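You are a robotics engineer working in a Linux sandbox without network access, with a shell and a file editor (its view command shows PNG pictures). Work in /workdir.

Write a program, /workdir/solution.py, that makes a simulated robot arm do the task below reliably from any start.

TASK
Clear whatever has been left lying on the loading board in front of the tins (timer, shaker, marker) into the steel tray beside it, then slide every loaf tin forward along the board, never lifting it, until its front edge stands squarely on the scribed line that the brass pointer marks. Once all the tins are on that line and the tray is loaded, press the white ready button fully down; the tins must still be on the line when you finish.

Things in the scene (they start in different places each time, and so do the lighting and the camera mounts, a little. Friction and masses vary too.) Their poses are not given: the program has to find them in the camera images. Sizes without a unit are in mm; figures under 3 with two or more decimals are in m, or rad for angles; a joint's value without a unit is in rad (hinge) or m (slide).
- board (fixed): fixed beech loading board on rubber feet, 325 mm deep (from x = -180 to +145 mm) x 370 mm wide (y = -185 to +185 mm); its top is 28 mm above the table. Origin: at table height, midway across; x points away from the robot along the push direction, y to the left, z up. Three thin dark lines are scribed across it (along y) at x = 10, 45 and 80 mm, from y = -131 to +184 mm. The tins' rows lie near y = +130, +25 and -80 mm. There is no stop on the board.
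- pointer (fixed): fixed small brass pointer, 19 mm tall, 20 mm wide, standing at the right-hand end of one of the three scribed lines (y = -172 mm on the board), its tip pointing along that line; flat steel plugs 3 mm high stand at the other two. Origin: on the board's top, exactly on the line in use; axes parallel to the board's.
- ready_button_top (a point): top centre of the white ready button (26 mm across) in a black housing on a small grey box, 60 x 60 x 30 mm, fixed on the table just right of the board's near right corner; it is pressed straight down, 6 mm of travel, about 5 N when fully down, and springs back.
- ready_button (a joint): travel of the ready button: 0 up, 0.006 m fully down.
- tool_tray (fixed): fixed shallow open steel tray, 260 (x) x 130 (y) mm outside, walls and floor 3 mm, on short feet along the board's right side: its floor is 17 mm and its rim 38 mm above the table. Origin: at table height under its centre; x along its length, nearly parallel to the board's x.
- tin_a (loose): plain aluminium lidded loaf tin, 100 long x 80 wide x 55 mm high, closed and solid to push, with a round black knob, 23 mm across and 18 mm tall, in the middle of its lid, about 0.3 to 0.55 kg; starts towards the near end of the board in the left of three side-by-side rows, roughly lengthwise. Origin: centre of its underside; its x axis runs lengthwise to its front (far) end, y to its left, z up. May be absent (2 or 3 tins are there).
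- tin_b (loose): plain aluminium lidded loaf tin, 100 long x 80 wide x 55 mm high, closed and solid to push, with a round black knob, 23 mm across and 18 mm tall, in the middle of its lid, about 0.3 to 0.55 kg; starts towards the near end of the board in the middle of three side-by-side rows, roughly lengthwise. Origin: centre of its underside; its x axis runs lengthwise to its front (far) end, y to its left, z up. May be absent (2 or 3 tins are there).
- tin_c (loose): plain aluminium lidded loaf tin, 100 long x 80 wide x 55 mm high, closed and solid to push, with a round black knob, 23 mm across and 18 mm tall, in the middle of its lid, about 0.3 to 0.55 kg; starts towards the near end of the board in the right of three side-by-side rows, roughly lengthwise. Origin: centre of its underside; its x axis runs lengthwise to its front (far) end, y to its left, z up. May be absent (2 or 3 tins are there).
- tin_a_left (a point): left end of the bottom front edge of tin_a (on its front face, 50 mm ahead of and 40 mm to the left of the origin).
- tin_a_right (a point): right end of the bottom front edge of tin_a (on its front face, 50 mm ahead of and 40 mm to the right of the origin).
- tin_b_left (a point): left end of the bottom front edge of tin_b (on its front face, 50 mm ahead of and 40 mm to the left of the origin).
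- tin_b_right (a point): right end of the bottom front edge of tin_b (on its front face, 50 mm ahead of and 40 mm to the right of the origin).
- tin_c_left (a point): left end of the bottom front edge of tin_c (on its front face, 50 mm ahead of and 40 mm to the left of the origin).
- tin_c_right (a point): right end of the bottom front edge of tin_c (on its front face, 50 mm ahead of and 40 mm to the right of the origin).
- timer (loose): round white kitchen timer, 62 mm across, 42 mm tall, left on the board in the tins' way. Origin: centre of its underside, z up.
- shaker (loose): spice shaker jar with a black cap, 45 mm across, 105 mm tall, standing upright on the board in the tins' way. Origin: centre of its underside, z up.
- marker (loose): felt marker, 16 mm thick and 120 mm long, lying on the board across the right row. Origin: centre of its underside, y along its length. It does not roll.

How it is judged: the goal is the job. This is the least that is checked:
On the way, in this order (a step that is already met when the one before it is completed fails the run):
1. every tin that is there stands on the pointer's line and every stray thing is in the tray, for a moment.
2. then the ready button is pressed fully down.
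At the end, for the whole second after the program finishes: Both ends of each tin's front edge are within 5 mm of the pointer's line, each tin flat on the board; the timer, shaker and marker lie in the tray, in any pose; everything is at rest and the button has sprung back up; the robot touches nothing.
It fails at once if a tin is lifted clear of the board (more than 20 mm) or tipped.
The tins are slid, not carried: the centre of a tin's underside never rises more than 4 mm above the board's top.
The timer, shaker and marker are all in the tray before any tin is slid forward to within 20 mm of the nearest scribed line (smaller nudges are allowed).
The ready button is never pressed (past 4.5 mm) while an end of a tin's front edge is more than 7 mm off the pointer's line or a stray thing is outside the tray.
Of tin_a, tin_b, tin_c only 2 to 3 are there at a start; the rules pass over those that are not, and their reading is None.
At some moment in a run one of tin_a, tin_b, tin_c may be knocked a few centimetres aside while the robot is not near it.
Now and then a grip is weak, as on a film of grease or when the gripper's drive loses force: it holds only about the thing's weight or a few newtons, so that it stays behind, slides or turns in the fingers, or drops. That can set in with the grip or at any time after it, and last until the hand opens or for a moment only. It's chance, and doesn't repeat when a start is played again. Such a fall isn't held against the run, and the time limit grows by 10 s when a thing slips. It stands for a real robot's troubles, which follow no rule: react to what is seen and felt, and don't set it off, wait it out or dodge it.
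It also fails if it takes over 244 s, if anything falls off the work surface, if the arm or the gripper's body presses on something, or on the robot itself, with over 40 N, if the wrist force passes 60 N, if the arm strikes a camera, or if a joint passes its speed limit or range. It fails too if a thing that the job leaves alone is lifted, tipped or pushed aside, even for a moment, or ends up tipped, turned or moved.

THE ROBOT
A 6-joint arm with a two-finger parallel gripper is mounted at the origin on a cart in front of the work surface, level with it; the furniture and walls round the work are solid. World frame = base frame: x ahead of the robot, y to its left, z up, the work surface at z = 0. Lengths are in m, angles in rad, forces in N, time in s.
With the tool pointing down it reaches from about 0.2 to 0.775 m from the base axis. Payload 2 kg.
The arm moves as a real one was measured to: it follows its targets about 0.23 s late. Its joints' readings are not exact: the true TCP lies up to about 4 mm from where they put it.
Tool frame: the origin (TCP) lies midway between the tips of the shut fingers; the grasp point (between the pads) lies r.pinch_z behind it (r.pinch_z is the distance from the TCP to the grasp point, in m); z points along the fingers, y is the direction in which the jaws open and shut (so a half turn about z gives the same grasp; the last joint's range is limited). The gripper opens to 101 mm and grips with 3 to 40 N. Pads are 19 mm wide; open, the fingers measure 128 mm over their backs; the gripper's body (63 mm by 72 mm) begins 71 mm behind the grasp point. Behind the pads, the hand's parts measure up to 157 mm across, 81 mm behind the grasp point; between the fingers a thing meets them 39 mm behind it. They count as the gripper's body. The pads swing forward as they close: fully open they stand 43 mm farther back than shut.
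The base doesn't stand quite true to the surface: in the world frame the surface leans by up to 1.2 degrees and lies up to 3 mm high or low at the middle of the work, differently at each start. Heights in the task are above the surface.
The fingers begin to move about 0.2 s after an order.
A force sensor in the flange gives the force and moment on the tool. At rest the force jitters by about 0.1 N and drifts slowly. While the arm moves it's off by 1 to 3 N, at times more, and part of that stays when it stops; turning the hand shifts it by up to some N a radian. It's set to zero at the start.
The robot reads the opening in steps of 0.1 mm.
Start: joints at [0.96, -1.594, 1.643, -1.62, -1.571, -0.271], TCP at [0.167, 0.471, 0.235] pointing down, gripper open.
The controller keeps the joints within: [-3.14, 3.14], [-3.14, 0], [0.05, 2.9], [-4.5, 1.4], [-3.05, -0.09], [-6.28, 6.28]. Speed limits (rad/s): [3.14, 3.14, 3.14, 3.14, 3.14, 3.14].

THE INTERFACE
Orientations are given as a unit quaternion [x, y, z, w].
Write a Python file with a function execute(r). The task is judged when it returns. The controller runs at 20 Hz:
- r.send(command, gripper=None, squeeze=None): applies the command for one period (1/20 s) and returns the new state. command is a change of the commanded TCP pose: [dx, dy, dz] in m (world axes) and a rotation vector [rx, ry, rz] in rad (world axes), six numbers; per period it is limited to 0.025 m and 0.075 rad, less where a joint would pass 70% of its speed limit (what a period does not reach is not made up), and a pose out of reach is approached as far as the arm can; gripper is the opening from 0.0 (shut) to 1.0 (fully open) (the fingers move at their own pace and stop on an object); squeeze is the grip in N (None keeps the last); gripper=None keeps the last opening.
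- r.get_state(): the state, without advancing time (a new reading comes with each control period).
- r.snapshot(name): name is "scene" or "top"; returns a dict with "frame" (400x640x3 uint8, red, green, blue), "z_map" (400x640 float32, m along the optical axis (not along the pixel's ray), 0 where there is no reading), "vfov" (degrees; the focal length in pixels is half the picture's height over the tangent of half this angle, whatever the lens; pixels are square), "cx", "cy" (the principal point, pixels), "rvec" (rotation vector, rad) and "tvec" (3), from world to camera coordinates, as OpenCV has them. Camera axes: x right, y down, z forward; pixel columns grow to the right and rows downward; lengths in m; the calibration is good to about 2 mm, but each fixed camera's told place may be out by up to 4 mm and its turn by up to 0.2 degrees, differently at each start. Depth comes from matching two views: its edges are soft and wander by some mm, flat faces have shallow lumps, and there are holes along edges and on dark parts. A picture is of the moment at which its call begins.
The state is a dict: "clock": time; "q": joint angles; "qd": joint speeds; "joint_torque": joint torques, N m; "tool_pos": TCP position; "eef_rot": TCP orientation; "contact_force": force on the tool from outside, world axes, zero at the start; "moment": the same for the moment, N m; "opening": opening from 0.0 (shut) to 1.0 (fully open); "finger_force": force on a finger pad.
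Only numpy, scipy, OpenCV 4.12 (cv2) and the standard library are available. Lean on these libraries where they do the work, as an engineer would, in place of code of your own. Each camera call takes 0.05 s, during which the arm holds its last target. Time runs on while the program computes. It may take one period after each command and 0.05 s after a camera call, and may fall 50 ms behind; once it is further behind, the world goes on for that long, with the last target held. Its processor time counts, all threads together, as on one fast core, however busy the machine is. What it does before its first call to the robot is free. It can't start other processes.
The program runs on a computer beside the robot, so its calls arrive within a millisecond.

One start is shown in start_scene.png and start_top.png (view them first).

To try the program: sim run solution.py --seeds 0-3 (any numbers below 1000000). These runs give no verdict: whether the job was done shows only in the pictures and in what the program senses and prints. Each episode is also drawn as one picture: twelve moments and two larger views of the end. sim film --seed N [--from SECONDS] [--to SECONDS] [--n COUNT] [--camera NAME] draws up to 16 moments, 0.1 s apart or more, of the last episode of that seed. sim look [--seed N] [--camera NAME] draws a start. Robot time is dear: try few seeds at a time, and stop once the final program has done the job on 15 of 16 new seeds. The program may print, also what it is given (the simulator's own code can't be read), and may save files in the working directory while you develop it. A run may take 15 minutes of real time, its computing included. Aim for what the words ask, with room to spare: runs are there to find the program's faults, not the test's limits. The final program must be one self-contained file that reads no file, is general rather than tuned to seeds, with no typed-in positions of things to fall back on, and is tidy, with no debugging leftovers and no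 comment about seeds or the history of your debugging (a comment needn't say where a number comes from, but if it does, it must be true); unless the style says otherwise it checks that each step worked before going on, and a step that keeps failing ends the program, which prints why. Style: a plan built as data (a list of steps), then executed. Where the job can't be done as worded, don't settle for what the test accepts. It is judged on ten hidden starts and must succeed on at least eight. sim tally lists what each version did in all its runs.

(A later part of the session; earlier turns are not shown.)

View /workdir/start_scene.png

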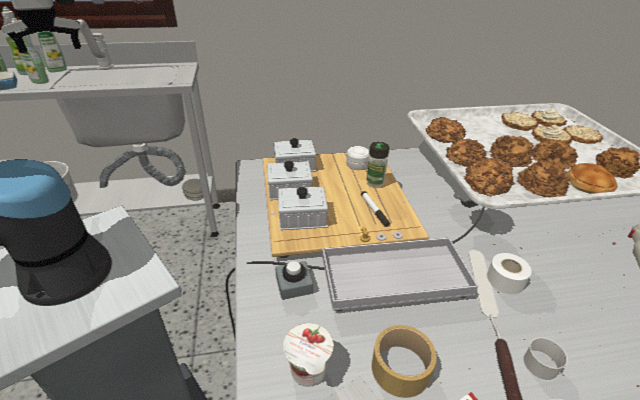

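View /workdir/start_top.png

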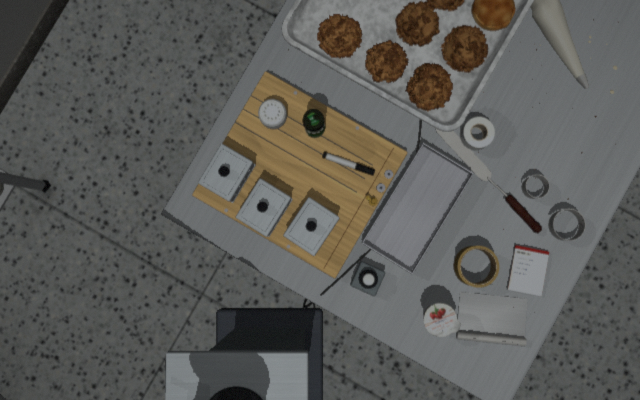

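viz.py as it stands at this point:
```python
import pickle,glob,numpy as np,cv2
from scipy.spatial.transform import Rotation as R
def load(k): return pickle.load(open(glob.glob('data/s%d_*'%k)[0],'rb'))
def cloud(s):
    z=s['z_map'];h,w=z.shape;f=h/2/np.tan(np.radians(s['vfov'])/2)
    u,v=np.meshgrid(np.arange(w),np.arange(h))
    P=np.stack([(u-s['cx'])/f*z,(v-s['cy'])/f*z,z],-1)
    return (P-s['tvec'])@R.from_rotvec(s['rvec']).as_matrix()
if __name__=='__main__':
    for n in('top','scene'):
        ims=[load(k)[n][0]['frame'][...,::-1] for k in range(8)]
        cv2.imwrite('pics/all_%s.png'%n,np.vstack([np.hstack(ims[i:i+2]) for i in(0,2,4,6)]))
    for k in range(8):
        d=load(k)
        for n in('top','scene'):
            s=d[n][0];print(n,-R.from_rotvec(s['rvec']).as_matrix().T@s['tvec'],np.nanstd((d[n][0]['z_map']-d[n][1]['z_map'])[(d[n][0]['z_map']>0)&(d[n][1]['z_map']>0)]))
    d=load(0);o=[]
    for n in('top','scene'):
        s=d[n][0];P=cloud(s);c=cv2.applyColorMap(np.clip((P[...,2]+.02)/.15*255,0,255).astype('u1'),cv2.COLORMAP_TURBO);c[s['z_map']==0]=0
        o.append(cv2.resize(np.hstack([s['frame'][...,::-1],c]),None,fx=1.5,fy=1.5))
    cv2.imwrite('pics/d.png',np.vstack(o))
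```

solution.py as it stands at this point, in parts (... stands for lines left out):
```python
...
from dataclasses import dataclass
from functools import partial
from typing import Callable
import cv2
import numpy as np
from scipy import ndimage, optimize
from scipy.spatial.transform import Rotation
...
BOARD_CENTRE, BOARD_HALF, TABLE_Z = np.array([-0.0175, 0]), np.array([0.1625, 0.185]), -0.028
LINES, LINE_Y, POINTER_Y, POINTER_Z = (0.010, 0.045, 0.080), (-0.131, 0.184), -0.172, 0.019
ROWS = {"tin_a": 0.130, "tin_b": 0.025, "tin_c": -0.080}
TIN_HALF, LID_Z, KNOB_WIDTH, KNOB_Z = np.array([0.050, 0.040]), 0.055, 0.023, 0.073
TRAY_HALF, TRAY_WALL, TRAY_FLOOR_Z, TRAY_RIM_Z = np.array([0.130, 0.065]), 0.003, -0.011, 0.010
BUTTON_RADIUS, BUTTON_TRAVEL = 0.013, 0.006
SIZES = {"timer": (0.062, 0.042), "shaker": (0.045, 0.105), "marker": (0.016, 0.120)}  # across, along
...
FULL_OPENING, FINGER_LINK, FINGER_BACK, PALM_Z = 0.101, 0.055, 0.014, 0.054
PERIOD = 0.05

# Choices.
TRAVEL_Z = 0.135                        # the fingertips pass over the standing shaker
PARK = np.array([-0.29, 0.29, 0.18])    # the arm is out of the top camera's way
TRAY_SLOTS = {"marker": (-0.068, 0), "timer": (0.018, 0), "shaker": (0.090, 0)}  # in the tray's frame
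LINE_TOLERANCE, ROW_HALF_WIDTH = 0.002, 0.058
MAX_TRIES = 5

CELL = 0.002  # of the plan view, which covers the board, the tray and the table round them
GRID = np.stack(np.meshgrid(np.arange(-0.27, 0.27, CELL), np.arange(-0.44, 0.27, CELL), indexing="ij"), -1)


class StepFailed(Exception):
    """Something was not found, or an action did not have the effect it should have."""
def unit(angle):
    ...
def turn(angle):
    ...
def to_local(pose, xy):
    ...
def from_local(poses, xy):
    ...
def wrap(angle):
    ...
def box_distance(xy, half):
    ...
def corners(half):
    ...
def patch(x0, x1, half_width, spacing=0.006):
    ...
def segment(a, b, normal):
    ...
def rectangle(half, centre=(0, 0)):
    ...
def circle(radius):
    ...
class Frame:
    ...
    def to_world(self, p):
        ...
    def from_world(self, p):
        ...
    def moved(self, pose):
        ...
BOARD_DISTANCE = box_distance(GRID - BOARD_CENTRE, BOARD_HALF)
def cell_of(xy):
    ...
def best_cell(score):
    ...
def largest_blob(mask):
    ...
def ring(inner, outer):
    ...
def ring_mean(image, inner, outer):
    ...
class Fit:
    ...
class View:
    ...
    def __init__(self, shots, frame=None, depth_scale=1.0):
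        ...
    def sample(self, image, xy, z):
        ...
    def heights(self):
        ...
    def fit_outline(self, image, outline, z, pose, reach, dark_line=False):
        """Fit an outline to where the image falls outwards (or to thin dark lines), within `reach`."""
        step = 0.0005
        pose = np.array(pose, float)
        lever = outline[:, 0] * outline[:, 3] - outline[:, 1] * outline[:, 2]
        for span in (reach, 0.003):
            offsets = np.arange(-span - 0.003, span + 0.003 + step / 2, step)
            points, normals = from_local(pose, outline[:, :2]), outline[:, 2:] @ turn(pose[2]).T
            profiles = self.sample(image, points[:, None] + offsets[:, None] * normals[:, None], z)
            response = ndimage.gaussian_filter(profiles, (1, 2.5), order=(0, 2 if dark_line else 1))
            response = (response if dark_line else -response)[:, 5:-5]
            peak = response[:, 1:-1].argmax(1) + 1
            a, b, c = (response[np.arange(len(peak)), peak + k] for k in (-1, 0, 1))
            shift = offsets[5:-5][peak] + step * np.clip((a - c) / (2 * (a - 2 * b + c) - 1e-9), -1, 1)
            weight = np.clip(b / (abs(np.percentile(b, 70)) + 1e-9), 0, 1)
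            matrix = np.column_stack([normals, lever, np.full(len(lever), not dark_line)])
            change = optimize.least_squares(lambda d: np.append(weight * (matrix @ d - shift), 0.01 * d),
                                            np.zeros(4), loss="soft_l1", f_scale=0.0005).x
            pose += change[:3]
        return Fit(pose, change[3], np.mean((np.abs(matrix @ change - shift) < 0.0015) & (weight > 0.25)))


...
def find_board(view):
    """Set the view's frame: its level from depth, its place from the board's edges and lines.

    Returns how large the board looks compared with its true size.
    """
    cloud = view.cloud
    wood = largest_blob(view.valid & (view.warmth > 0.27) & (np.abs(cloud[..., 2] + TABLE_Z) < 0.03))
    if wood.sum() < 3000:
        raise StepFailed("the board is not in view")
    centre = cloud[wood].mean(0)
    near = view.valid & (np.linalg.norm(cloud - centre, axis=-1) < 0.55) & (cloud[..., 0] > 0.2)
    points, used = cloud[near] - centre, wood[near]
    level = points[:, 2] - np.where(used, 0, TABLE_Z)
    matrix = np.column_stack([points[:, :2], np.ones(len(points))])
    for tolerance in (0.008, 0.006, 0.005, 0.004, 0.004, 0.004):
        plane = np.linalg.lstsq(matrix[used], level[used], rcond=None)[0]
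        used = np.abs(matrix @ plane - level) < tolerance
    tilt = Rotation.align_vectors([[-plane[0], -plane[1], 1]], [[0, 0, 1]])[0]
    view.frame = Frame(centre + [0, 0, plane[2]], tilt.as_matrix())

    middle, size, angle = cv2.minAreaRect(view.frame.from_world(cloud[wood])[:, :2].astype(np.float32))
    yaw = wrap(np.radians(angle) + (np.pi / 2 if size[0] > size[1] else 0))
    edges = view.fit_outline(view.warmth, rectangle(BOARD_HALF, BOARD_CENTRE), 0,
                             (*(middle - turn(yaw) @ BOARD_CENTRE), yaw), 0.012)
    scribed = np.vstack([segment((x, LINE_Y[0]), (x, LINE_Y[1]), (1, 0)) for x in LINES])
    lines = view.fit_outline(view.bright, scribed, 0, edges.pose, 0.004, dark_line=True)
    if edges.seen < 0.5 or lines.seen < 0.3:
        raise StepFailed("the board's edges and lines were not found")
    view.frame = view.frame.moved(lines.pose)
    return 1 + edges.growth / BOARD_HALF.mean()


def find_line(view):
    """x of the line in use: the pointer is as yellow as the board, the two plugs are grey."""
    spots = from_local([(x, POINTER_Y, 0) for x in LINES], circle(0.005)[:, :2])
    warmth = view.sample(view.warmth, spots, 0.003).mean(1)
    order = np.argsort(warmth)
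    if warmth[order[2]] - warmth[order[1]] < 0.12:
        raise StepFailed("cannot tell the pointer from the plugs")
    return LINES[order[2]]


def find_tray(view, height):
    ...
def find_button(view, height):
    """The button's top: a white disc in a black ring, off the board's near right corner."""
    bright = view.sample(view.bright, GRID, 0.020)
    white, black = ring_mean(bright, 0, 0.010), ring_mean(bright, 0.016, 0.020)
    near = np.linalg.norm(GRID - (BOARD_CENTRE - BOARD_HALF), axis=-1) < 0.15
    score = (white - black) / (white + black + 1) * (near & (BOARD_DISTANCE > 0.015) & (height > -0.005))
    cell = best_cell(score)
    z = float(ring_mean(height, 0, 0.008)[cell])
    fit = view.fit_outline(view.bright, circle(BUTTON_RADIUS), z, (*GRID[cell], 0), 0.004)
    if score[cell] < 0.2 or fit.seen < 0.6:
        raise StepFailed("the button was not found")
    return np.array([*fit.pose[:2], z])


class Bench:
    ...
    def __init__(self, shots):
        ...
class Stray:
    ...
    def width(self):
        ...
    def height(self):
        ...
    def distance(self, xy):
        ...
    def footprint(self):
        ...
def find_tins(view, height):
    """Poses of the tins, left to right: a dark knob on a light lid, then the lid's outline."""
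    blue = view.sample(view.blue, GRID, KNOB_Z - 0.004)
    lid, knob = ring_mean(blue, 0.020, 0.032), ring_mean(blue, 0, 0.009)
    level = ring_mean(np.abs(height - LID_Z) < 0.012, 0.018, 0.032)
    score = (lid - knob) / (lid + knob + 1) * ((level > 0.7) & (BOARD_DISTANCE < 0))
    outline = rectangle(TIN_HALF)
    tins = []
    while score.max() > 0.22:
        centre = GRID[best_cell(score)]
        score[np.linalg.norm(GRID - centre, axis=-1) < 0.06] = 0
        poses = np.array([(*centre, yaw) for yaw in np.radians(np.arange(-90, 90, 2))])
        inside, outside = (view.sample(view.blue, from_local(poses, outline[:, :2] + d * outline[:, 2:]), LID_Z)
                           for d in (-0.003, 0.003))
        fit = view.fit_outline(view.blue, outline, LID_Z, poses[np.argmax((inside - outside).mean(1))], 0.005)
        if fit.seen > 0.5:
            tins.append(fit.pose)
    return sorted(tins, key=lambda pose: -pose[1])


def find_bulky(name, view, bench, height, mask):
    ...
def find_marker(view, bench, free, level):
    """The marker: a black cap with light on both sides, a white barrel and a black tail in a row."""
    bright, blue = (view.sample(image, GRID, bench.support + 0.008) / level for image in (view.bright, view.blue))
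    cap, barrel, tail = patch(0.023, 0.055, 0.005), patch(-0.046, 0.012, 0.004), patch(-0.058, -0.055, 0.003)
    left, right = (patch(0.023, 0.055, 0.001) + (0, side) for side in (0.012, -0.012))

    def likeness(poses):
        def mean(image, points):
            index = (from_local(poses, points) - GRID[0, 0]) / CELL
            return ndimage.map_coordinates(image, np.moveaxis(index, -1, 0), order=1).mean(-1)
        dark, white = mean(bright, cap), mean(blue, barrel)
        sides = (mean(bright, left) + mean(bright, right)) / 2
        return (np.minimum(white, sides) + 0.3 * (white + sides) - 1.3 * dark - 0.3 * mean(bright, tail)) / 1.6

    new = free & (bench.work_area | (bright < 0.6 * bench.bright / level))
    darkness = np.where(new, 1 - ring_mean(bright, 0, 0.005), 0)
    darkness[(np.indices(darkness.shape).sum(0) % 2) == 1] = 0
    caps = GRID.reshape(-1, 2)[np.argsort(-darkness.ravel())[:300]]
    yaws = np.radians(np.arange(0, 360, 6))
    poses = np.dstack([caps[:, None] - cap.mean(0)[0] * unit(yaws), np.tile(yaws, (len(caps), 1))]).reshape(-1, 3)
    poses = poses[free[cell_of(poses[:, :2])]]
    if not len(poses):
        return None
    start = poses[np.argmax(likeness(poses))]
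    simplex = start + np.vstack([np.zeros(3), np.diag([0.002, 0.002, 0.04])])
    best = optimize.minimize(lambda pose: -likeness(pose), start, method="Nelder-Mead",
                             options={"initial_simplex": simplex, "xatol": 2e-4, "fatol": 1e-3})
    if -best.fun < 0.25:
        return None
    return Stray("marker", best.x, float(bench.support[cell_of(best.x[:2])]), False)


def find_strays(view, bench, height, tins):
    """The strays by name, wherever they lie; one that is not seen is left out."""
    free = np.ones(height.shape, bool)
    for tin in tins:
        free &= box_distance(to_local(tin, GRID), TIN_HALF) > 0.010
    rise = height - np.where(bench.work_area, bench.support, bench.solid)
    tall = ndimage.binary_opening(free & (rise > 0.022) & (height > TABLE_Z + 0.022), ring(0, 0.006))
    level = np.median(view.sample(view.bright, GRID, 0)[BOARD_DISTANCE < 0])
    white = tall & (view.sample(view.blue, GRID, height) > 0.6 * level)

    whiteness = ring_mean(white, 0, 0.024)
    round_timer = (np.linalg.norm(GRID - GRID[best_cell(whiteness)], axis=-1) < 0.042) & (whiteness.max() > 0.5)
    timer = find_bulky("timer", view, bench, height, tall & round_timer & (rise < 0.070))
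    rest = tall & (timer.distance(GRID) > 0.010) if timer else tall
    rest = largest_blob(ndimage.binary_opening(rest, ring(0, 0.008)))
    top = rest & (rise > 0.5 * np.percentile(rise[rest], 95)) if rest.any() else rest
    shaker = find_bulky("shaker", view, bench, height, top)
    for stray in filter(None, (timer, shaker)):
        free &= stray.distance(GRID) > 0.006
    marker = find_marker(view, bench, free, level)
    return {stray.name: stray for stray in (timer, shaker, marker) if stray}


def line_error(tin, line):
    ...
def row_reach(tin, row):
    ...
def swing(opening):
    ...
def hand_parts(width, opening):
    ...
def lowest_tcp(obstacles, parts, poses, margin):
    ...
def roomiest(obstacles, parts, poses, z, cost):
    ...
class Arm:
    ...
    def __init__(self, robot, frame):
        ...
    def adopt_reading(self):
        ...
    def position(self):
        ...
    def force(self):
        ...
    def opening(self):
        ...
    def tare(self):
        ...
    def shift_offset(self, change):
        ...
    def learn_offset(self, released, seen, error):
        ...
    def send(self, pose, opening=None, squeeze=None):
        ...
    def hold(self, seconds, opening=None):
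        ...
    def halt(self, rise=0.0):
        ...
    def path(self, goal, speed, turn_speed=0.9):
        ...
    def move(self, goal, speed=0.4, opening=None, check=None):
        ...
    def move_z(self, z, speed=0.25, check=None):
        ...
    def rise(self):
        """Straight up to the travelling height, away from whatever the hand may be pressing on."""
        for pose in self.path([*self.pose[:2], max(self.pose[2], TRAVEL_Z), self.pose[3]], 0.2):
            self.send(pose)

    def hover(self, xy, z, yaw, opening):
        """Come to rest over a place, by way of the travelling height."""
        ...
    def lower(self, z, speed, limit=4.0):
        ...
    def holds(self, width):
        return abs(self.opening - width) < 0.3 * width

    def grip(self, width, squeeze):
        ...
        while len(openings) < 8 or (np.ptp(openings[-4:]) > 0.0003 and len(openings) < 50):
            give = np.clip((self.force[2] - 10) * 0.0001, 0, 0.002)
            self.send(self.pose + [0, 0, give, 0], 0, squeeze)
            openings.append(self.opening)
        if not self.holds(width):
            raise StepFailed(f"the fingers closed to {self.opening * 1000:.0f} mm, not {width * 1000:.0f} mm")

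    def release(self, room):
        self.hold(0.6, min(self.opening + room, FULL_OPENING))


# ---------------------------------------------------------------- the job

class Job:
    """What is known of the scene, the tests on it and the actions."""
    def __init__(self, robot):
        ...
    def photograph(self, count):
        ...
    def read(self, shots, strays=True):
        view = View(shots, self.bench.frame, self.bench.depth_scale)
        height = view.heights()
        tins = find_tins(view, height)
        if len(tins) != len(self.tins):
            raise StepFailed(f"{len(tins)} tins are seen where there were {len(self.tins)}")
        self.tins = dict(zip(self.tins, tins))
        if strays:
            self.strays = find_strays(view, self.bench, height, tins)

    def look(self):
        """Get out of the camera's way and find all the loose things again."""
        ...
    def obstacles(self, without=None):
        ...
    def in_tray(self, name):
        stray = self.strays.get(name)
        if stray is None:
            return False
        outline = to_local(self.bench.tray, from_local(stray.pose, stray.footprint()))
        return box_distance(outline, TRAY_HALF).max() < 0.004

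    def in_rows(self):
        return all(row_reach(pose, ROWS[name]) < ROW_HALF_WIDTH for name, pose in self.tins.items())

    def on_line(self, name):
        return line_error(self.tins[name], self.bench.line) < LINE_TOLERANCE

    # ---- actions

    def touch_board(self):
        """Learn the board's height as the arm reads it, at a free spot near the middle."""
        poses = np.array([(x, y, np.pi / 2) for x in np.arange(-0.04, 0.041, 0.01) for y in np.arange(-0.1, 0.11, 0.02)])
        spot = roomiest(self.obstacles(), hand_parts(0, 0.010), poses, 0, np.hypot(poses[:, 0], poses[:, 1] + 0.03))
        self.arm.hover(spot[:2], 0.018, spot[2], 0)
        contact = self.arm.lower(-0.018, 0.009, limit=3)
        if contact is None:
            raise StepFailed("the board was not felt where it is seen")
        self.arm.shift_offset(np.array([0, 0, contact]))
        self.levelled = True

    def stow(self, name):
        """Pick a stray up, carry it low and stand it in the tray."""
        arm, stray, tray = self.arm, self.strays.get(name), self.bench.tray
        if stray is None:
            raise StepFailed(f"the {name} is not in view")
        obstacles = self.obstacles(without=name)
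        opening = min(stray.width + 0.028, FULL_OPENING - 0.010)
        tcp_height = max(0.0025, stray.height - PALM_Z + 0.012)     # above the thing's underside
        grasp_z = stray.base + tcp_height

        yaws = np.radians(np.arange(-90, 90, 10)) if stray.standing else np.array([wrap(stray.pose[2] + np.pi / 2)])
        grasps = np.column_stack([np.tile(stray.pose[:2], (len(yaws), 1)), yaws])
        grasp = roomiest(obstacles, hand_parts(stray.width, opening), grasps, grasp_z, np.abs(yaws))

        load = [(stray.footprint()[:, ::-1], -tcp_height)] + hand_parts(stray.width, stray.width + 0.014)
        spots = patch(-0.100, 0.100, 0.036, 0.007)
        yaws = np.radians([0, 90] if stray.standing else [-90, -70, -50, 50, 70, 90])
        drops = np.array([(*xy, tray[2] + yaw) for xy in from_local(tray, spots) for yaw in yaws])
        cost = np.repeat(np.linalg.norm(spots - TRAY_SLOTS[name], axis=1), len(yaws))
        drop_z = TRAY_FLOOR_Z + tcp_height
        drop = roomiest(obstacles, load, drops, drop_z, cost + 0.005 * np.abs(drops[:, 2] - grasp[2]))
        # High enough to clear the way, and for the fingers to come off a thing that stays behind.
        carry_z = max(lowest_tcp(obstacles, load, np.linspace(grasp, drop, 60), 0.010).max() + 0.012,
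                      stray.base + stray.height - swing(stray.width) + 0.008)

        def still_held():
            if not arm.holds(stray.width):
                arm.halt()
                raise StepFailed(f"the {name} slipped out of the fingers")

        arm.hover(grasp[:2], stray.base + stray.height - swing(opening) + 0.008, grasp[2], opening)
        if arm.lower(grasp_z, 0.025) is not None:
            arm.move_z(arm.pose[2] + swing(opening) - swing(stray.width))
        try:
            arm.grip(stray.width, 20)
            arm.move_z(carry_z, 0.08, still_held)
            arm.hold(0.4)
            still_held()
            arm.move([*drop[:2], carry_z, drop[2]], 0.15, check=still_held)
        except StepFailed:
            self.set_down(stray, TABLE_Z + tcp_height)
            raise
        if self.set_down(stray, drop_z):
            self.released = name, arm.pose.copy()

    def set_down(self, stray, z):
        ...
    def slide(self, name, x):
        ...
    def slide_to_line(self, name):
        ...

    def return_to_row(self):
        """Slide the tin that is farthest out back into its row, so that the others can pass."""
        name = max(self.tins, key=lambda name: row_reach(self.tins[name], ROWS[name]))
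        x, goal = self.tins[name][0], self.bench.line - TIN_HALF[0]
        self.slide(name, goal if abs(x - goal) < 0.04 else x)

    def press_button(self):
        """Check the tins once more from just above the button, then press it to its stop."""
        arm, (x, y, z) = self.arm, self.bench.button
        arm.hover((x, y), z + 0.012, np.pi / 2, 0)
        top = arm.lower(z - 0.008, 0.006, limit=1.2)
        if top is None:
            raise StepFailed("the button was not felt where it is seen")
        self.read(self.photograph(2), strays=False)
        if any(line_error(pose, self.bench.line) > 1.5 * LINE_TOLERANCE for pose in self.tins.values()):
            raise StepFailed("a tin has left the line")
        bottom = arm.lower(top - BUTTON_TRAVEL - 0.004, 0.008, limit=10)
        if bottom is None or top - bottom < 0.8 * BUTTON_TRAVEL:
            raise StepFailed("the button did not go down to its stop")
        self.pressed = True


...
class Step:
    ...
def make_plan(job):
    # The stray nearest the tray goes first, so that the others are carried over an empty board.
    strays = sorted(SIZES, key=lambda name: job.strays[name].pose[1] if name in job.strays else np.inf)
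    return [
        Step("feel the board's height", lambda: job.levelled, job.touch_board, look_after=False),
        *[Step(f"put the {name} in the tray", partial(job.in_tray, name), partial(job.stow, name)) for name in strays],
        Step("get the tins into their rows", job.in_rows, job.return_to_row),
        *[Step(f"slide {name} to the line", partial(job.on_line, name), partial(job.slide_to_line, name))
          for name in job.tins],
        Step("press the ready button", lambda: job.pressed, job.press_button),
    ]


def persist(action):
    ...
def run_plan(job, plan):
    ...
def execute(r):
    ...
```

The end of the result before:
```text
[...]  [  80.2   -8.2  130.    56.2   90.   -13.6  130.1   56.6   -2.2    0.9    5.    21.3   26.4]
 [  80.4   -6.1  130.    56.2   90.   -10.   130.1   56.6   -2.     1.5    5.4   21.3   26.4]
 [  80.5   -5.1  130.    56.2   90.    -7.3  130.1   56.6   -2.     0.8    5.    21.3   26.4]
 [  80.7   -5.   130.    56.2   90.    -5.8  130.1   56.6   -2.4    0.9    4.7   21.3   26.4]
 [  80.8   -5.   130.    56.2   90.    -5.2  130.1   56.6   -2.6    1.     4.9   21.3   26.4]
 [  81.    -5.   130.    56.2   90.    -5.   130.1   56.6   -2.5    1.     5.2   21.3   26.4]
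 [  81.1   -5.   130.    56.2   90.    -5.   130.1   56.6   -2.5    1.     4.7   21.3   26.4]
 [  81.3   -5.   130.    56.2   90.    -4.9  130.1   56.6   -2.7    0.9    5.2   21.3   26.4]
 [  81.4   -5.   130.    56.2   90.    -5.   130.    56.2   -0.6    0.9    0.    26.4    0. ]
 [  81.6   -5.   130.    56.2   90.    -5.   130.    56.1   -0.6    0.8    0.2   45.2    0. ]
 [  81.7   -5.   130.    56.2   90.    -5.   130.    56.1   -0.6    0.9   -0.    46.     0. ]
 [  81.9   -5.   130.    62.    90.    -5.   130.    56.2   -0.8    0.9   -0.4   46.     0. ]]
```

```bash
cd /workdir; cat > t4.py <<'E'
from viz import load
import pickle,glob,numpy as np
src=open('solution.py').read()
src=src.replace("        centre = GRID[best_cell(score)]\n        score[","        L.append(('tin',round(float(score.max()),2)))\n        centre = GRID[best_cell(score)]\n        score[")
src=src.replace("    return sorted(tins,","    L.append(('notin',round(float(score.max()),2)))\n    return sorted(tins,")
src=src.replace("        return Fit(pose,","        L.append(('fit',round(float(np.mean((np.abs(matrix @ change - shift) < 0.0015) & (weight > 0.25))),2),round(float(change[3])*1e3,1)))\n        return Fit(pose,")
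src=src.replace("    if -best.fun <","    L.append(('mk',round(float(-best.fun),2)))\n    if -best.fun <")
src=src.replace("    order = np.argsort(warmth)","    L.append(('ptr',warmth.round(2)))\n    order = np.argsort(warmth)")
src=src.replace("    round_timer =","    L.append(('white',round(float(whiteness.max()),2)))\n    round_timer =")
src=src.replace("    if score[cell] <","    L.append(('btn',round(float(score[cell]),2)))\n    if score[cell] <")
L=[];exec(src)
def show(): print('   ',' '.join(' '.join(map(str,l))+';' for l in L));L.clear()
sets=[(load(k)['top'],load(k)['top']) for k in range(8)]
for f in glob.glob('data/r*.pkl'):
    R,_=pickle.load(open(f,'rb'));sets.append((R[0],R[-1]))
for a,z in sets:
    b=Bench(a);v=View(z,b.frame,b.depth_scale);w=v.sample(v.warmth,GRID,0);m=v.valid&(abs(v.cloud[...,2]-.028)<.03)
    print('wood',np.percentile(w[BOARD_DISTANCE<0],[35,50]).round(2),'table',np.percentile(v.warmth[m],[50,65]).round(2),'lvl',np.median(v.sample(v.bright,GRID,0)[BOARD_DISTANCE<0]));show()
    h=v.heights();t=find_tins(v,h);s=find_strays(v,b,h,t)
    free=np.ones(h.shape,bool)
    for p in t: free&=box_distance(to_local(p,GRID),TIN_HALF)>.01
    for x in s.values(): free&=x.distance(GRID)>.006
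    find_marker(v,b,free,np.median(v.sample(v.bright,GRID,0)[BOARD_DISTANCE<0]));show()
E
python3 t4.py
```

```text
wood [0.41 0.48] table [0.06 0.11] lvl 125.61719
    fit 1.0 -0.0; fit 0.82 0.0; fit 1.0 -0.0; fit 0.82 0.0; ptr [0.64 0.01 0.01]; fit 0.99 -0.4; fit 0.99 -0.4; fit 0.99 -0.4; fit 1.0 -0.4; btn 0.68;
    tin 0.73; fit 1.0 -0.9; tin 0.71; fit 1.0 -1.1; tin 0.7; fit 1.0 -1.1; notin 0.0; white 1.0; fit 1.0 -0.2; fit 0.95 -0.9; mk 0.72; mk 0.34;
wood [0.41 0.42] table [-0.02  0.08] lvl 132.78467
    fit 0.99 -0.6; fit 0.86 0.0; fit 0.99 0.0; fit 0.86 0.0; ptr [-0.03 -0.03  0.61]; fit 0.98 0.0; fit 0.98 0.0; fit 0.98 0.0; fit 1.0 -1.0; btn 0.52;
    tin 0.54; fit 1.0 -1.2; tin 0.52; fit 1.0 -1.4; notin -0.0; white 1.0; fit 1.0 -1.0; fit 0.93 -0.7; mk 0.71; mk 0.31;
wood [0.38 0.46] table [0.01 0.12] lvl 126.08252
    fit 0.99 0.2; fit 0.87 0.0; fit 0.99 -0.0; fit 0.87 0.0; ptr [-0.    0.63 -0.01]; fit 0.79 -1.6; fit 0.92 -1.4; fit 0.85 -1.3; fit 1.0 -0.4; btn 0.68;
    tin 0.67; fit 1.0 -0.7; tin 0.65; fit 1.0 -0.9; tin 0.64; fit 1.0 -1.0; notin 0.0; white 1.0; fit 1.0 -0.5; fit 1.0 -1.2; mk 0.72; mk 0.41;
wood [0.43 0.43] table [0.   0.05] lvl 125.20459
    fit 0.93 0.2; fit 0.85 0.0; fit 0.93 0.0; fit 0.85 0.0; ptr [-0.04  0.6  -0.04]; fit 0.97 -1.8; fit 0.97 -1.8; fit 0.95 -1.8; fit 1.0 -0.4; btn 0.65;
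    tin 0.7; fit 1.0 -1.0; tin 0.69; fit 1.0 -0.8; notin 0.0; white 1.0; fit 0.93 -0.4; fit 0.85 -0.5; mk 0.73; mk 0.31;
wood [0.33 0.37] table [0.09 0.36] lvl 121.38281
    fit 0.94 1.0; fit 0.8 0.0; fit 0.94 -0.0; fit 0.81 0.0; ptr [-0.06  0.55 -0.05]; fit 0.85 -0.8; fit 0.85 -0.8; fit 0.86 -0.8; fit 1.0 -0.6; btn 0.52;
    tin 0.63; fit 1.0 -0.8; tin 0.59; fit 1.0 -1.0; tin 0.56; fit 0.99 -0.8; notin 0.0; white 1.0; fit 1.0 0.3; fit 1.0 -1.2; mk 0.73; mk 0.39;
wood [0.35 0.37] table [-0.01  0.01] lvl 125.583496
    fit 1.0 0.8; fit 0.86 0.0; fit 1.0 0.0; fit 0.86 0.0; ptr [ 0.58 -0.05 -0.05]; fit 0.94 0.1; fit 0.94 0.1; fit 0.94 0.1; fit 1.0 -0.4; btn 0.57;
    tin 0.68; fit 1.0 -0.6; tin 0.63; fit 1.0 -0.7; notin -0.0; white 1.0; fit 1.0 0.3; fit 0.85 -0.8; mk 0.74; mk 0.41;
wood [0.31 0.33] table [-0.03 -0.02] lvl 111.2832
    fit 1.0 -0.8; fit 0.86 0.0; fit 1.0 0.0; fit 0.86 0.0; ptr [-0.01  0.49 -0.02]; fit 0.89 -0.0; fit 0.89 -0.0; fit 0.89 -0.0; fit 1.0 -0.6; btn 0.46;
    tin 0.5; fit 1.0 -0.7; tin 0.49; fit 1.0 -0.8; notin 0.0; white 1.0; fit 0.95 0.6; fit 0.88 -0.7; mk 0.61; mk 0.31;
wood [0.37 0.43] table [-0.01  0.39] lvl 117.3125
    fit 0.93 0.0; fit 0.85 0.0; fit 0.93 0.0; fit 0.85 0.0; ptr [-0.03 -0.03  0.56]; fit 0.99 0.0; fit 0.99 0.0; fit 0.99 0.0; fit 1.0 -0.4; btn 0.57;
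    tin 0.64; fit 1.0 -0.9; tin 0.6; fit 1.0 -0.8; tin 0.59; fit 1.0 -0.9; notin -0.0; white 1.0; fit 1.0 0.4; fit 0.97 -0.5; mk 0.71; mk 0.36;
wood [0.43 0.43] table [0.   0.09] lvl 130.69173
    fit 0.93 0.2; fit 0.85 0.0; fit 0.93 0.0; fit 0.85 0.0; ptr [-0.04  0.6  -0.04]; fit 0.97 -1.8; fit 0.97 -1.8; fit 0.95 -1.8; fit 1.0 -0.4; btn 0.65;
    tin 0.71; fit 1.0 -0.9; tin 0.71; fit 1.0 -0.8; notin 0.0; white 1.0; fit 0.97 -0.9; fit 1.0 -0.9; mk 0.7; mk 0.39;
wood [0.48 0.49] table [0.06 0.12] lvl 127.778
    fit 1.0 -0.0; fit 0.82 0.0; fit 1.0 -0.0; fit 0.82 0.0; ptr [0.64 0.01 0.01]; fit 0.99 -0.4; fit 0.99 -0.4; fit 0.99 -0.4; fit 1.0 -0.4; btn 0.68;
    tin 0.73; fit 1.0 -0.9; tin 0.71; fit 1.0 -1.0; tin 0.7; fit 1.0 -1.0; notin 0.0; white 1.0; fit 1.0 -1.2; fit 0.7 -0.5; mk 0.64; mk 0.35;
```

```bash
cd /workdir; python3 - <<'E'
s=open('solution.py').read()
def rep(a,b):
    global s
    assert s.count(a)==1,a
    s=s.replace(a,b)
rep("""    wood = largest_blob(view.valid & (view.warmth > 0.27) & (np.abs(cloud[..., 2] + TABLE_Z) < 0.03))
""","""    low = view.valid & (np.abs(cloud[..., 2] + TABLE_Z / 2) < 0.04)
    warmth = np.clip(view.warmth * 255, 0, 255).astype(np.uint8)
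    wood = largest_blob(low & (warmth > cv2.threshold(warmth[low], 0, 255, cv2.THRESH_OTSU)[0]))
""")
rep("((level > 0.7) & (BOARD_DISTANCE < 0))","((level > 0.7) & (BOARD_DISTANCE < 0.01))")
rep("new = free & (bench.work_area | (bright < 0.6 * bench.bright / level))","new = free & ((BOARD_DISTANCE < 0) | (bright < 0.6 * bench.bright / level))")
rep("""    if -best.fun < 0.25:
        return None
    return Stray("marker", best.x, float(bench.support[cell_of(best.x[:2])]), False)
""","""    if -best.fun < 0.4:
        return None
    # It may bridge an edge or a rim: it lies at least as high as the lower of its halves' supports.
    half = patch(0, SIZES["marker"][1] / 2, 0.002, CELL)
    base = min(bench.solid[cell_of(from_local(best.x, side * half))].max() for side in (1, -1))
    return Stray("marker", best.x, float(base), False)
""")
rep("""            self.send(pose)

    def hover""","""            self.send(pose)
        self.tare()

    def hover""")
rep("return abs(self.opening - width) < 0.3 * width","return 0.55 * width < self.opening < 1.35 * width")
rep("""    def release(self, room):
        self.hold(0.6, min(self.opening + room, FULL_OPENING))
""","")
rep("""        if strays:
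            self.strays = find_strays(view, self.bench, height, tins)
""","""        if strays:
            # One that was in the tray and is not seen now is hidden by a later one.
            stowed = {name: stray for name, stray in self.strays.items() if self.in_tray(name)}
            self.strays = stowed | find_strays(view, self.bench, height, tins)
""")
rep("self.arm.lower(-0.018, 0.009, limit=3)","self.arm.lower(-0.018, 0.007, limit=2.5)")
a=s.index("    def stow(self");b=s.index("    def press_button")
s=s[:a]+'''    def choose_grasp(self, stray, obstacles, parts, z):
        if stray.standing:
            yaws = np.radians(np.arange(-90, 90, 10))
            return roomiest(obstacles, parts, np.array([(*stray.pose[:2], yaw) for yaw in yaws]), z, np.abs(yaws))
        shifts = SIZES[stray.name][1] * np.array([0, -0.1, 0.1, -0.2, 0.2])
        yaw = wrap(stray.pose[2] + np.pi / 2)
        grasps = np.array([(*(stray.pose[:2] + shift * unit(stray.pose[2])), yaw) for shift in shifts])
        return roomiest(obstacles, parts, grasps, z, np.abs(shifts))

    def choose_drop(self, stray, obstacles, parts, z, grasp):
        tray, spots = self.bench.tray, patch(-0.100, 0.100, 0.036, 0.007)
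        yaws = np.radians([0, 90] if stray.standing else [-90, -70, -50, 50, 70, 90])
        drops = np.array([(*xy, tray[2] + yaw) for xy in from_local(tray, spots) for yaw in yaws])
        detour = np.repeat(np.linalg.norm(spots - TRAY_SLOTS[stray.name], axis=1), len(yaws))
        return roomiest(obstacles, parts, drops, z, detour + 0.005 * np.abs(drops[:, 2] - grasp[2]))

    def stow(self, name):
        """Pick a stray up, carry it low and set it down in the tray."""
        arm, stray = self.arm, self.strays.get(name)
        if stray is None:
            raise StepFailed(f"the {name} is not in view")
        obstacles = self.obstacles(without=name)
        opening = min(stray.width + 0.028, FULL_OPENING - 0.010)
        hand = hand_parts(stray.width, opening)
        grasp_z = stray.base + max(0.0025, stray.height - PALM_Z + 0.012)
        grasp = self.choose_grasp(stray, obstacles, hand, grasp_z)
        top = stray.base + stray.height

        def still_held():
            if not arm.holds(stray.width):
                arm.halt()
                raise StepFailed(f"the {name} slipped out of the fingers")

        clear_z = max(top - swing(opening), lowest_tcp(obstacles, hand, grasp, 0.008))
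        arm.hover(grasp[:2], clear_z + 0.008, grasp[2], opening)
        if arm.lower(grasp_z, 0.022) is not None:
            arm.move_z(arm.pose[2] + swing(opening) - swing(stray.width))
        hang = arm.pose[2] - stray.base     # from the TCP down to the thing's underside
        load = [(to_local(grasp, from_local(stray.pose, stray.footprint())), -hang),
                *hand_parts(stray.width, stray.width + RELEASE_ROOM)]
        drop = self.choose_drop(stray, obstacles, load, TRAY_FLOOR_Z + hang, grasp)
        # High enough to clear the way, and for the fingers to come off a thing that stays behind.
        way = np.linspace(grasp, drop, 60)
        carry_z = max(lowest_tcp(obstacles, load, way[8:], 0.008).max() + 0.012,
                      lowest_tcp(obstacles, load, way[1:8], 0.002).max() + 0.012,
                      top - swing(stray.width) + 0.008)
        try:
            arm.grip(stray.width, 20)
            arm.move_z(carry_z, 0.08, still_held)
            arm.hold(0.4)
            still_held()
            arm.move([*drop[:2], carry_z, drop[2]], 0.15, check=still_held)
        except StepFailed:
            self.set_down(stray, TABLE_Z + hang)
            raise
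        if not self.set_down(stray, TRAY_FLOOR_Z + hang):
            raise StepFailed(f"the {name} slipped out over the tray")
        self.released = name, arm.pose.copy()

    def set_down(self, stray, z):
        """Lower what is in the hand until it rests, at a TCP height of about z, and let go.

        Returns whether it was still held.
        """
        arm = self.arm
        arm.hold(0.4)
        if arm.force[2] < 8:
            arm.tare()
        if arm.holds(stray.width) and arm.lower(z + 0.006, 0.020) is None:
            arm.lower(z - 0.006, 0.008, limit=3)
        held = arm.holds(stray.width)
        arm.hold(0.6, min(max(arm.opening, stray.width) + RELEASE_ROOM, FULL_OPENING))
        return held

    def slide(self, name):
        """Take a tin by its knob and slide it, pressed lightly on the board, square to the line.

        A tin that is out of its row goes back into it first, and stays there if another is out too.
        """
        arm, tin = self.arm, self.tins[name]
        stops = [] if self.in_row(name) else [max(tin[0], BOARD_CENTRE[0] - BOARD_HALF[0] + 0.020)]
        if all(self.in_row(other) for other in self.tins if other != name):
            stops.append(self.bench.line - TIN_HALF[0])
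        z = LID_Z + 0.0015
        arm.hover(tin[:2], KNOB_Z + 0.002, np.pi / 2 + tin[2], 2 * KNOB_WIDTH)
        if arm.lower(z, 0.018) is not None:
            raise StepFailed(f"a finger landed on {name}")
        try:
            arm.grip(KNOB_WIDTH, 30)
            for x in stops:
                goal = np.array([x, ROWS[name], arm.pose[2], np.pi / 2])
                for pose in [*arm.path(goal, 0.06, 0.3), *[goal] * 12]:
                    pose[2] = np.clip(arm.pose[2] + 1.2e-5 * (arm.force[2] - TIN_PRESS), z - 0.003, z + 0.0015)
                    arm.send(pose)
                    if not arm.holds(KNOB_WIDTH) or np.linalg.norm(arm.force) > 25:
                        arm.halt()
                        raise StepFailed(f"{name} did not follow the hand")
            self.released = name, arm.pose.copy()
        finally:
            arm.hold(0.6, 2 * KNOB_WIDTH)

    def slide_outlier(self):
        """Slide the tin that is farthest out of its row, so that the others can pass."""
        self.slide(max(self.tins, key=lambda name: row_reach(self.tins[name], ROWS[name])))

'''+s[b:]
rep("""    def in_rows(self):
        return all(row_reach(pose, ROWS[name]) < ROW_HALF_WIDTH for name, pose in self.tins.items())
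""","""    def in_row(self, name):
        return row_reach(self.tins[name], ROWS[name]) < ROW_HALF_WIDTH
""")
rep('job.in_rows, job.return_to_row)','lambda: all(map(job.in_row, job.tins)), job.slide_outlier)')
rep("""partial(job.slide_to_line, name))""","partial(job.slide, name))")
rep("MAX_TRIES = 5\n","RELEASE_ROOM = 0.014                    # how much wider the fingers open to let a stray go\nTIN_PRESS = 5.0                         # N, down on a tin while it slides\nMAX_TRIES = 5\n")
rep("arm.lower(top - BUTTON_TRAVEL - 0.004, 0.008, limit=10)","arm.lower(top - 2 * BUTTON_TRAVEL, 0.006, limit=9)")
open('solution.py','w').write(s)
E
python3 t4.py | grep -o 'mk.*\|wood.*' | paste - -
cat > drop_tail.py <<'E'

# test harness only: open the hand in mid-carry, once for each stray
_mv=Arm.move;_N=[0];_done=set();_stow=Job.stow;_cur=[None]
def stow(s,n): _cur[0]=n;_stow(s,n)
Job.stow=stow
def mv(s,goal,speed=0.4,opening=None,check=None):
    if check and speed==0.15 and _cur[0] not in _done:
        _done.add(_cur[0]);rng=np.random.default_rng(int(abs(_REC[0][0]['tvec'][0])*1e6)+len(_done))
        y=rng.uniform(-0.21,min(s.pose[1]-0.03,-0.02));c0=check
        def check():
            if s.position[1]<y:
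                print('     TEST DROP at',s.position*1e3)
                s.hold(0.4,s.opening+0.02);s.hold(0.6,0)
            c0()
    _mv(s,goal,speed,opening,check)
Arm.move=mv
E
cat solution.py log_tail.py drop_tail.py > dropped.py; time sim run dropped.py --seeds 2-4
```

```text
wood [0.41 0.48] table [0.06 0.11] lvl 125.61719	mk 0.72; mk 0.27;
wood [0.41 0.42] table [-0.02  0.08] lvl 132.78467	mk 0.71; mk 0.31;
wood [0.38 0.46] table [0.01 0.12] lvl 126.08252	mk 0.72; mk 0.24;
wood [0.43 0.43] table [0.   0.05] lvl 125.20459	mk 0.73; mk 0.31;
wood [0.33 0.37] table [0.09 0.36] lvl 121.38281	mk 0.73; mk 0.31;
wood [0.35 0.37] table [-0.01  0.01] lvl 125.583496	mk 0.74; mk 0.32;
wood [0.31 0.33] table [-0.03 -0.02] lvl 111.2832	mk 0.61; mk 0.31;
wood [0.37 0.43] table [-0.01  0.39] lvl 117.3125	mk 0.71; mk 0.31;
wood [0.43 0.43] table [0.   0.09] lvl 130.69173	mk 0.7; mk 0.39;
wood [0.48 0.49] table [0.06 0.12] lvl 127.78027	mk 0.64; mk 0.35;
seed 2: ran (137.25 s, 2.25 s of it while the program computed)
  peaks (forces smoothed over 0.04 s; joint_speed as a share of its limit): {'wrist_N': 47.56, 'joint_speed': 0.55}
  printed:
         see [-97.7 129.7  -4.3] [-124.6   22.     2.2] [-100.2  -77.6    0.2] t[ 77.4 126.1   0. ] s[79.3 25.4  0. ] m_[ 65.  -75.8 258.1] off [0. 0. 0.]
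      0.3 s  feel the board's height
         contact 0.5 (goal -18.0)
      8.8 s  put the marker in the tray
         TEST DROP at [  33.8 -178.7   33.5]
      failed: the marker slipped out of the fingers
         see [-97.7 129.7  -4.2] [-124.8   21.9    2.3] [-100.3  -77.6    0.2] t[ 77.4 126.1   0. ] s[79.3 25.4  0. ] m_[  26.3 -237.7  192.5] off [0.  0.  0.5]
     22.9 s  put the shaker in the tray
         TEST DROP at [ 115.3 -114.2  106.6]
      failed: the shaker slipped out of the fingers
         see [-97.7 129.7  -4.2] [-124.8   21.9    2.3] [-100.3  -77.6    0.2] m_[  26.1 -237.6  192.6] t[ 77.5 126.2   0. ] s_[  10.9   78.2 -175.8] off [0.  0.  0.5]
     37.0 s  put the shaker in the tray
         contact -7.9 (goal -14.0)
         see [-97.7 129.7  -4.2] [-124.8   22.     2.2] [-142.5  -64.2    0.4] m_[  25.8 -237.7  192.7] t[ 78.4 128.    0. ] s_[ 123.5 -271.2  173.8] off [0.  0.  0.5]
     58.3 s  put the timer in the tray
         TEST DROP at [  31.9 -137.3   38.1]
      failed: the hand bumped into something
         see [-97.7 129.7  -4.2] [-124.8   22.     2.2] [-142.5  -64.2    0.4] m_[  26.  -237.7  192.5] s_[ 123.2 -270.8  174.9] t[  10.  -149.8    0. ] off [0.  0.  0.5]
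     72.8 s  put the timer in the tray
         contact -8.4 (goal -14.5)
         see [-97.7 129.7  -4.2] [-124.8   22.     2.2] [-142.5  -64.2    0.3] m_[  26.  -237.7  192.5] s_[ 123.7 -271.   173. ] t[   2.8 -293.2    0. ] off [0.  0.  0.5]
         rel [   4.3 -292.7   -7.4   -0.5] surprise 1.4
     89.5 s  slide tin_a to the line
         see [ -5.  131.1  -0.1] [-124.6   21.8    2.2] [-142.5  -64.2    0.3] m_[  26.  -237.7  192.6] s_[ 122.2 -269.7  172.7] t[   2.8 -293.2    0. ] off [ 1.2 -0.   0.5]
         rel [ -5.  130.   56.2  90. ] surprise -1.1
    101.2 s  slide tin_b to the line
         see [ -5.  131.1  -0.1] [-5.3 26.2  0. ] [-142.5  -64.3    0.3] m_[  26.  -237.7  192.6] s_[ 123.2 -271.2  174.8] t[   2.8 -293.2    0. ] off [ 1.1 -1.1  0.5]
         rel [-5.  25.  56.1 90. ] surprise -1.2
    112.5 s  slide tin_c to the line
         see [ -5.  131.1  -0.1] [-5.3 26.2  0. ] [ -5.2 -78.7  -0.2] m_[  26.  -237.6  192.6] s_[ 123.9 -271.3  174.5] t[   2.8 -293.2    0. ] off [ 1.1 -1.8  0.5]
         rel [ -5.  -80.   55.9  90. ] surprise -1.3
    124.9 s  press the ready button
         contact 24.8 (goal 10.9)
         see [ -5.  131.1  -0.1] [-5.3 26.2  0.1] [ -5.2 -78.7  -0.2] off [ 1.1 -2.3  0.5]
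         contact 18.7 (goal 12.8)
         see [ -5.  131.1  -0.1] [-5.3 26.2  0. ] [ -5.2 -78.7  -0.2] m_[  26.  -237.7  192.5] s_[ 122.4 -271.4  173.2] t[   2.8 -293.2    0. ] off [ 1.1 -2.3  0.5]
    Done. Tray loaded, button pressed; off the line by: tin_a 0.1 mm, tin_b 0.3 mm, tin_c 0.3 mm
    tag 178839
seed 3: ran (139.23 s, 2.63 s of it while the program computed)
  peaks (forces smoothed over 0.04 s; joint_speed as a share of its limit): {'wrist_N': 31.39, 'joint_speed': 0.57}
  printed:
         see [-108.9  129.3   -5.4] [-104.8   23.4    1.8] t[82.  23.4  0. ] s[ 86.  121.4   0. ] m_[ 87.2 -71.6 280.1] off [0. 0. 0.]
      0.3 s  feel the board's height
         contact 1.8 (goal -18.0)
      8.6 s  put the marker in the tray
         TEST DROP at [  48.8 -157.8   33.5]
      failed: the marker slipped out of the fingers
         see [-108.9  129.3   -5.4] [-104.8   23.4    1.8] t[82.  23.4  0. ] s[ 86.  121.4   0. ] m_[  52.5 -169.4  311.2] off [0.  0.  1.8]
     21.9 s  put the marker in the tray
         contact -9.4 (goal -14.5)
         see [-109.7  136.4   -7.3] [-152.6   59.8  -10.9] t[81.9 23.4  0. ] s[ 86.  121.4   0. ] m_[  14.3 -272.5  339. ] off [0.  0.  1.8]
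         rel [  -5.5 -262.4   -8.4   68.3] surprise 2.1
     38.0 s  put the timer in the tray
         TEST DROP at [ 83.1 -78.5  38. ]
      failed: the timer slipped out of the fingers
         see [-109.7  136.4   -7.3] [-152.6   59.8  -10.9] m_[  14.3 -272.5  339. ] t[  91.1 -102.7    0. ] s[ 86.  121.4   0. ] off [0.6 1.6 1.8]
     51.5 s  put the timer in the tray
         contact -8.5 (goal -14.5)
         see [-109.7  136.4   -7.2] [-152.6   59.8  -10.9] m_[  14.3 -272.5  339. ] t[  83.8 -244.7    0. ] s[ 85.9 121.4   0. ] off [0.6 1.6 1.8]
         rel [  84.5 -245.3   -7.5   -1.7] surprise 0.7
     68.2 s  put the shaker in the tray
         TEST DROP at [ 130.5 -165.   106.6]
      failed: the shaker slipped out of the fingers
         see [-109.7  136.4   -7.3] [-152.6   59.8  -10.9] m_[  14.3 -272.6  339.1] t[  83.8 -244.6    0. ] s_[ 114.9 -104.1  105.2] off [1.2 1.4 1.8]
     83.3 s  put the shaker in the tray
         contact 6.3 (goal -2.0)
         see [-109.7  136.4   -7.3] [-152.6   59.8  -10.9] m_[  14.3 -272.6  339.1] t[  83.7 -244.7    0. ] s_[  10.7 -250.9  134.3] off [1.2 1.4 1.8]
    100.3 s  get the tins into their rows
         see [-109.7  136.1   -6.9] [29.4 23.   0. ] m_[  14.3 -272.6  339.1] t[  83.8 -244.7    0. ] s_[  12.2 -250.4  135. ] off [1.2 1.4 1.8]
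         rel [30.  25.  55.6 90. ] surprise 2.0
    114.7 s  slide tin_a to the line
         see [ 30.2 129.   -0.1] [29.4 23.   0. ] m_[  14.3 -272.6  339.1] t[  83.7 -244.7    0. ] s_[  13.4 -252.3  135. ] off [0.9 3.  1.8]
         rel [ 30.  130.   55.8  90. ] surprise 1.0
    126.2 s  press the ready button
         contact 24.0 (goal 12.3)
         see [ 30.2 129.   -0.1] [29.4 23.   0. ] off [0.8 3.5 1.8]
         contact 17.9 (goal 12.0)
         see [ 30.2 129.   -0.1] [29.4 23.   0. ] m_[  14.3 -272.6  339.1] t[  83.8 -244.7    0. ] s_[  11.  -251.5  136.8] off [0.8 3.5 1.8]
    Done. Tray loaded, button pressed; off the line by: tin_a 0.3 mm, tin_b 0.6 mm
    tag 185893
seed 4: ran (145.91 s, 2.26 s of it while the program computed)
  peaks (forces smoothed over 0.04 s; joint_speed as a share of its limit): {'wrist_N': 17.59, 'joint_speed': 0.53}
  printed:
         see [-112.1  129.4   -1.6] [-109.1  -83.1   -0.1] t[87.1 15.   0. ] s[ 82.  117.8   0. ] m_[ 54.7 -82.  280.7] off [0. 0. 0.]
      0.4 s  feel the board's height
         contact 7.7 (goal -18.0)
      8.0 s  put the marker in the tray
         TEST DROP at [  33.8 -168.7   33.5]
      failed: the marker slipped out of the fingers
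         see [-112.   129.3   -1.6] [-109.1  -83.1   -0.1] t[87.1 15.   0. ] s[ 82.1 117.8   0. ] m_[   7.2 -237.   291.9] off [0.  0.  7.7]
     21.2 s  put the marker in the tray
      failed: the marker slipped out of the fingers
         see [-112.   129.3   -1.6] [-109.1  -83.1   -0.1] t[87.1 15.   0. ] s[ 82.  117.8   0. ] m_[   0.5 -240.9  291. ] off [0.  0.  7.7]
     32.6 s  put the marker in the tray
         contact -10.5 (goal -14.5)
         see [-112.   129.3   -1.6] [-109.1  -83.1   -0.1] t[87.1 15.   0. ] s[ 82.  117.7   0. ] m_[   1.5 -269.8  321.7] off [0.  0.  7.7]
         rel [   9.4 -267.9   -9.5   50.8] surprise 6.4
     48.4 s  put the timer in the tray
         TEST DROP at [  86.1 -141.4   38. ]
      failed: the timer slipped out of the fingers
         see [-112.   129.3   -1.6] [-109.1  -83.1   -0.1] m_[   1.5 -269.7  321.6] t[  99.4 -156.6    0. ] s[ 82.  117.8   0. ] off [3.3 4.  7.7]
     62.2 s  put the timer in the tray
         contact -8.8 (goal -14.5)
         see [-112.   129.3   -1.6] [-109.1  -83.1   -0.1] m_[   1.6 -269.7  321.6] t[  79.1 -256.2    0. ] s[ 82.  117.8   0. ] off [3.3 4.  7.7]
         rel [  84.9 -260.2   -7.8    0.8] surprise 5.7
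     79.3 s  put the shaker in the tray
         TEST DROP at [110.2 -31.3 106.6]
      failed: the shaker slipped out of the fingers
         see [-112.   129.3   -1.6] [-109.1  -83.1   -0.1] m_[   1.5 -269.7  321.6] t[  79.1 -256.2    0. ] s[121.4 -59.5   0. ] off [7.5 1.6 7.7]
     93.1 s  put the shaker in the tray
         contact 51.4 (goal 46.0)
         see [-112.   129.3   -1.6] [-109.1  -83.1   -0.1] m_[   1.6 -269.8  321.7] t[  79.1 -256.2    0. ] s[ 153.5 -266.8    0. ] off [7.5 1.6 7.7]
         rel [ 154.1 -265.9   52.4    0.8] surprise 0.5
    111.2 s  slide tin_a to the line
         see [-40.2 128.6  -0.1] [-109.1  -83.1   -0.1] m_[   1.6 -269.7  321.6] t[  79.1 -256.2    0. ] s[ 153.6 -266.9    0. ] off [7.7 1.5 7.7]
         rel [-40.  130.   56.6  90. ] surprise 1.4
    122.3 s  slide tin_c to the line
         see [-40.2 128.6  -0.1] [-40.1 -79.    0.1] m_[   1.5 -269.7  321.7] t[  79.2 -256.2    0. ] s[ 153.5 -266.9    0. ] off [7.5 2.7 7.7]
         rel [-40.  -80.   56.6  90. ] surprise -1.0
    132.9 s  press the ready button
         contact 22.4 (goal 14.2)
         see [-40.2 128.6  -0.1] [-40.1 -79.    0.1] off [7.6 2.1 7.7]
         contact 17.1 (goal 10.4)
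         see [-40.2 128.7  -0.1] [-40.1 -79.    0.1] m_[   1.3 -269.7  321.6] t[  79.1 -256.2    0. ] s[ 153.6 -266.9    0. ] off [7.6 2.1 7.7]
    Done. Tray loaded, button pressed; off the line by: tin_a 0.3 mm, tin_c 0.2 mm
    tag 187275
seed 2 drawn, picture: /workdir/pics/film_14_2.png
seed 3 drawn, picture: /workdir/pics/film_14_3.png
seed 4 drawn, picture: /workdir/pics/film_14_4.png
3 run

real	9m30.726s
user	0m0.056s
sys	0m0.026s
```

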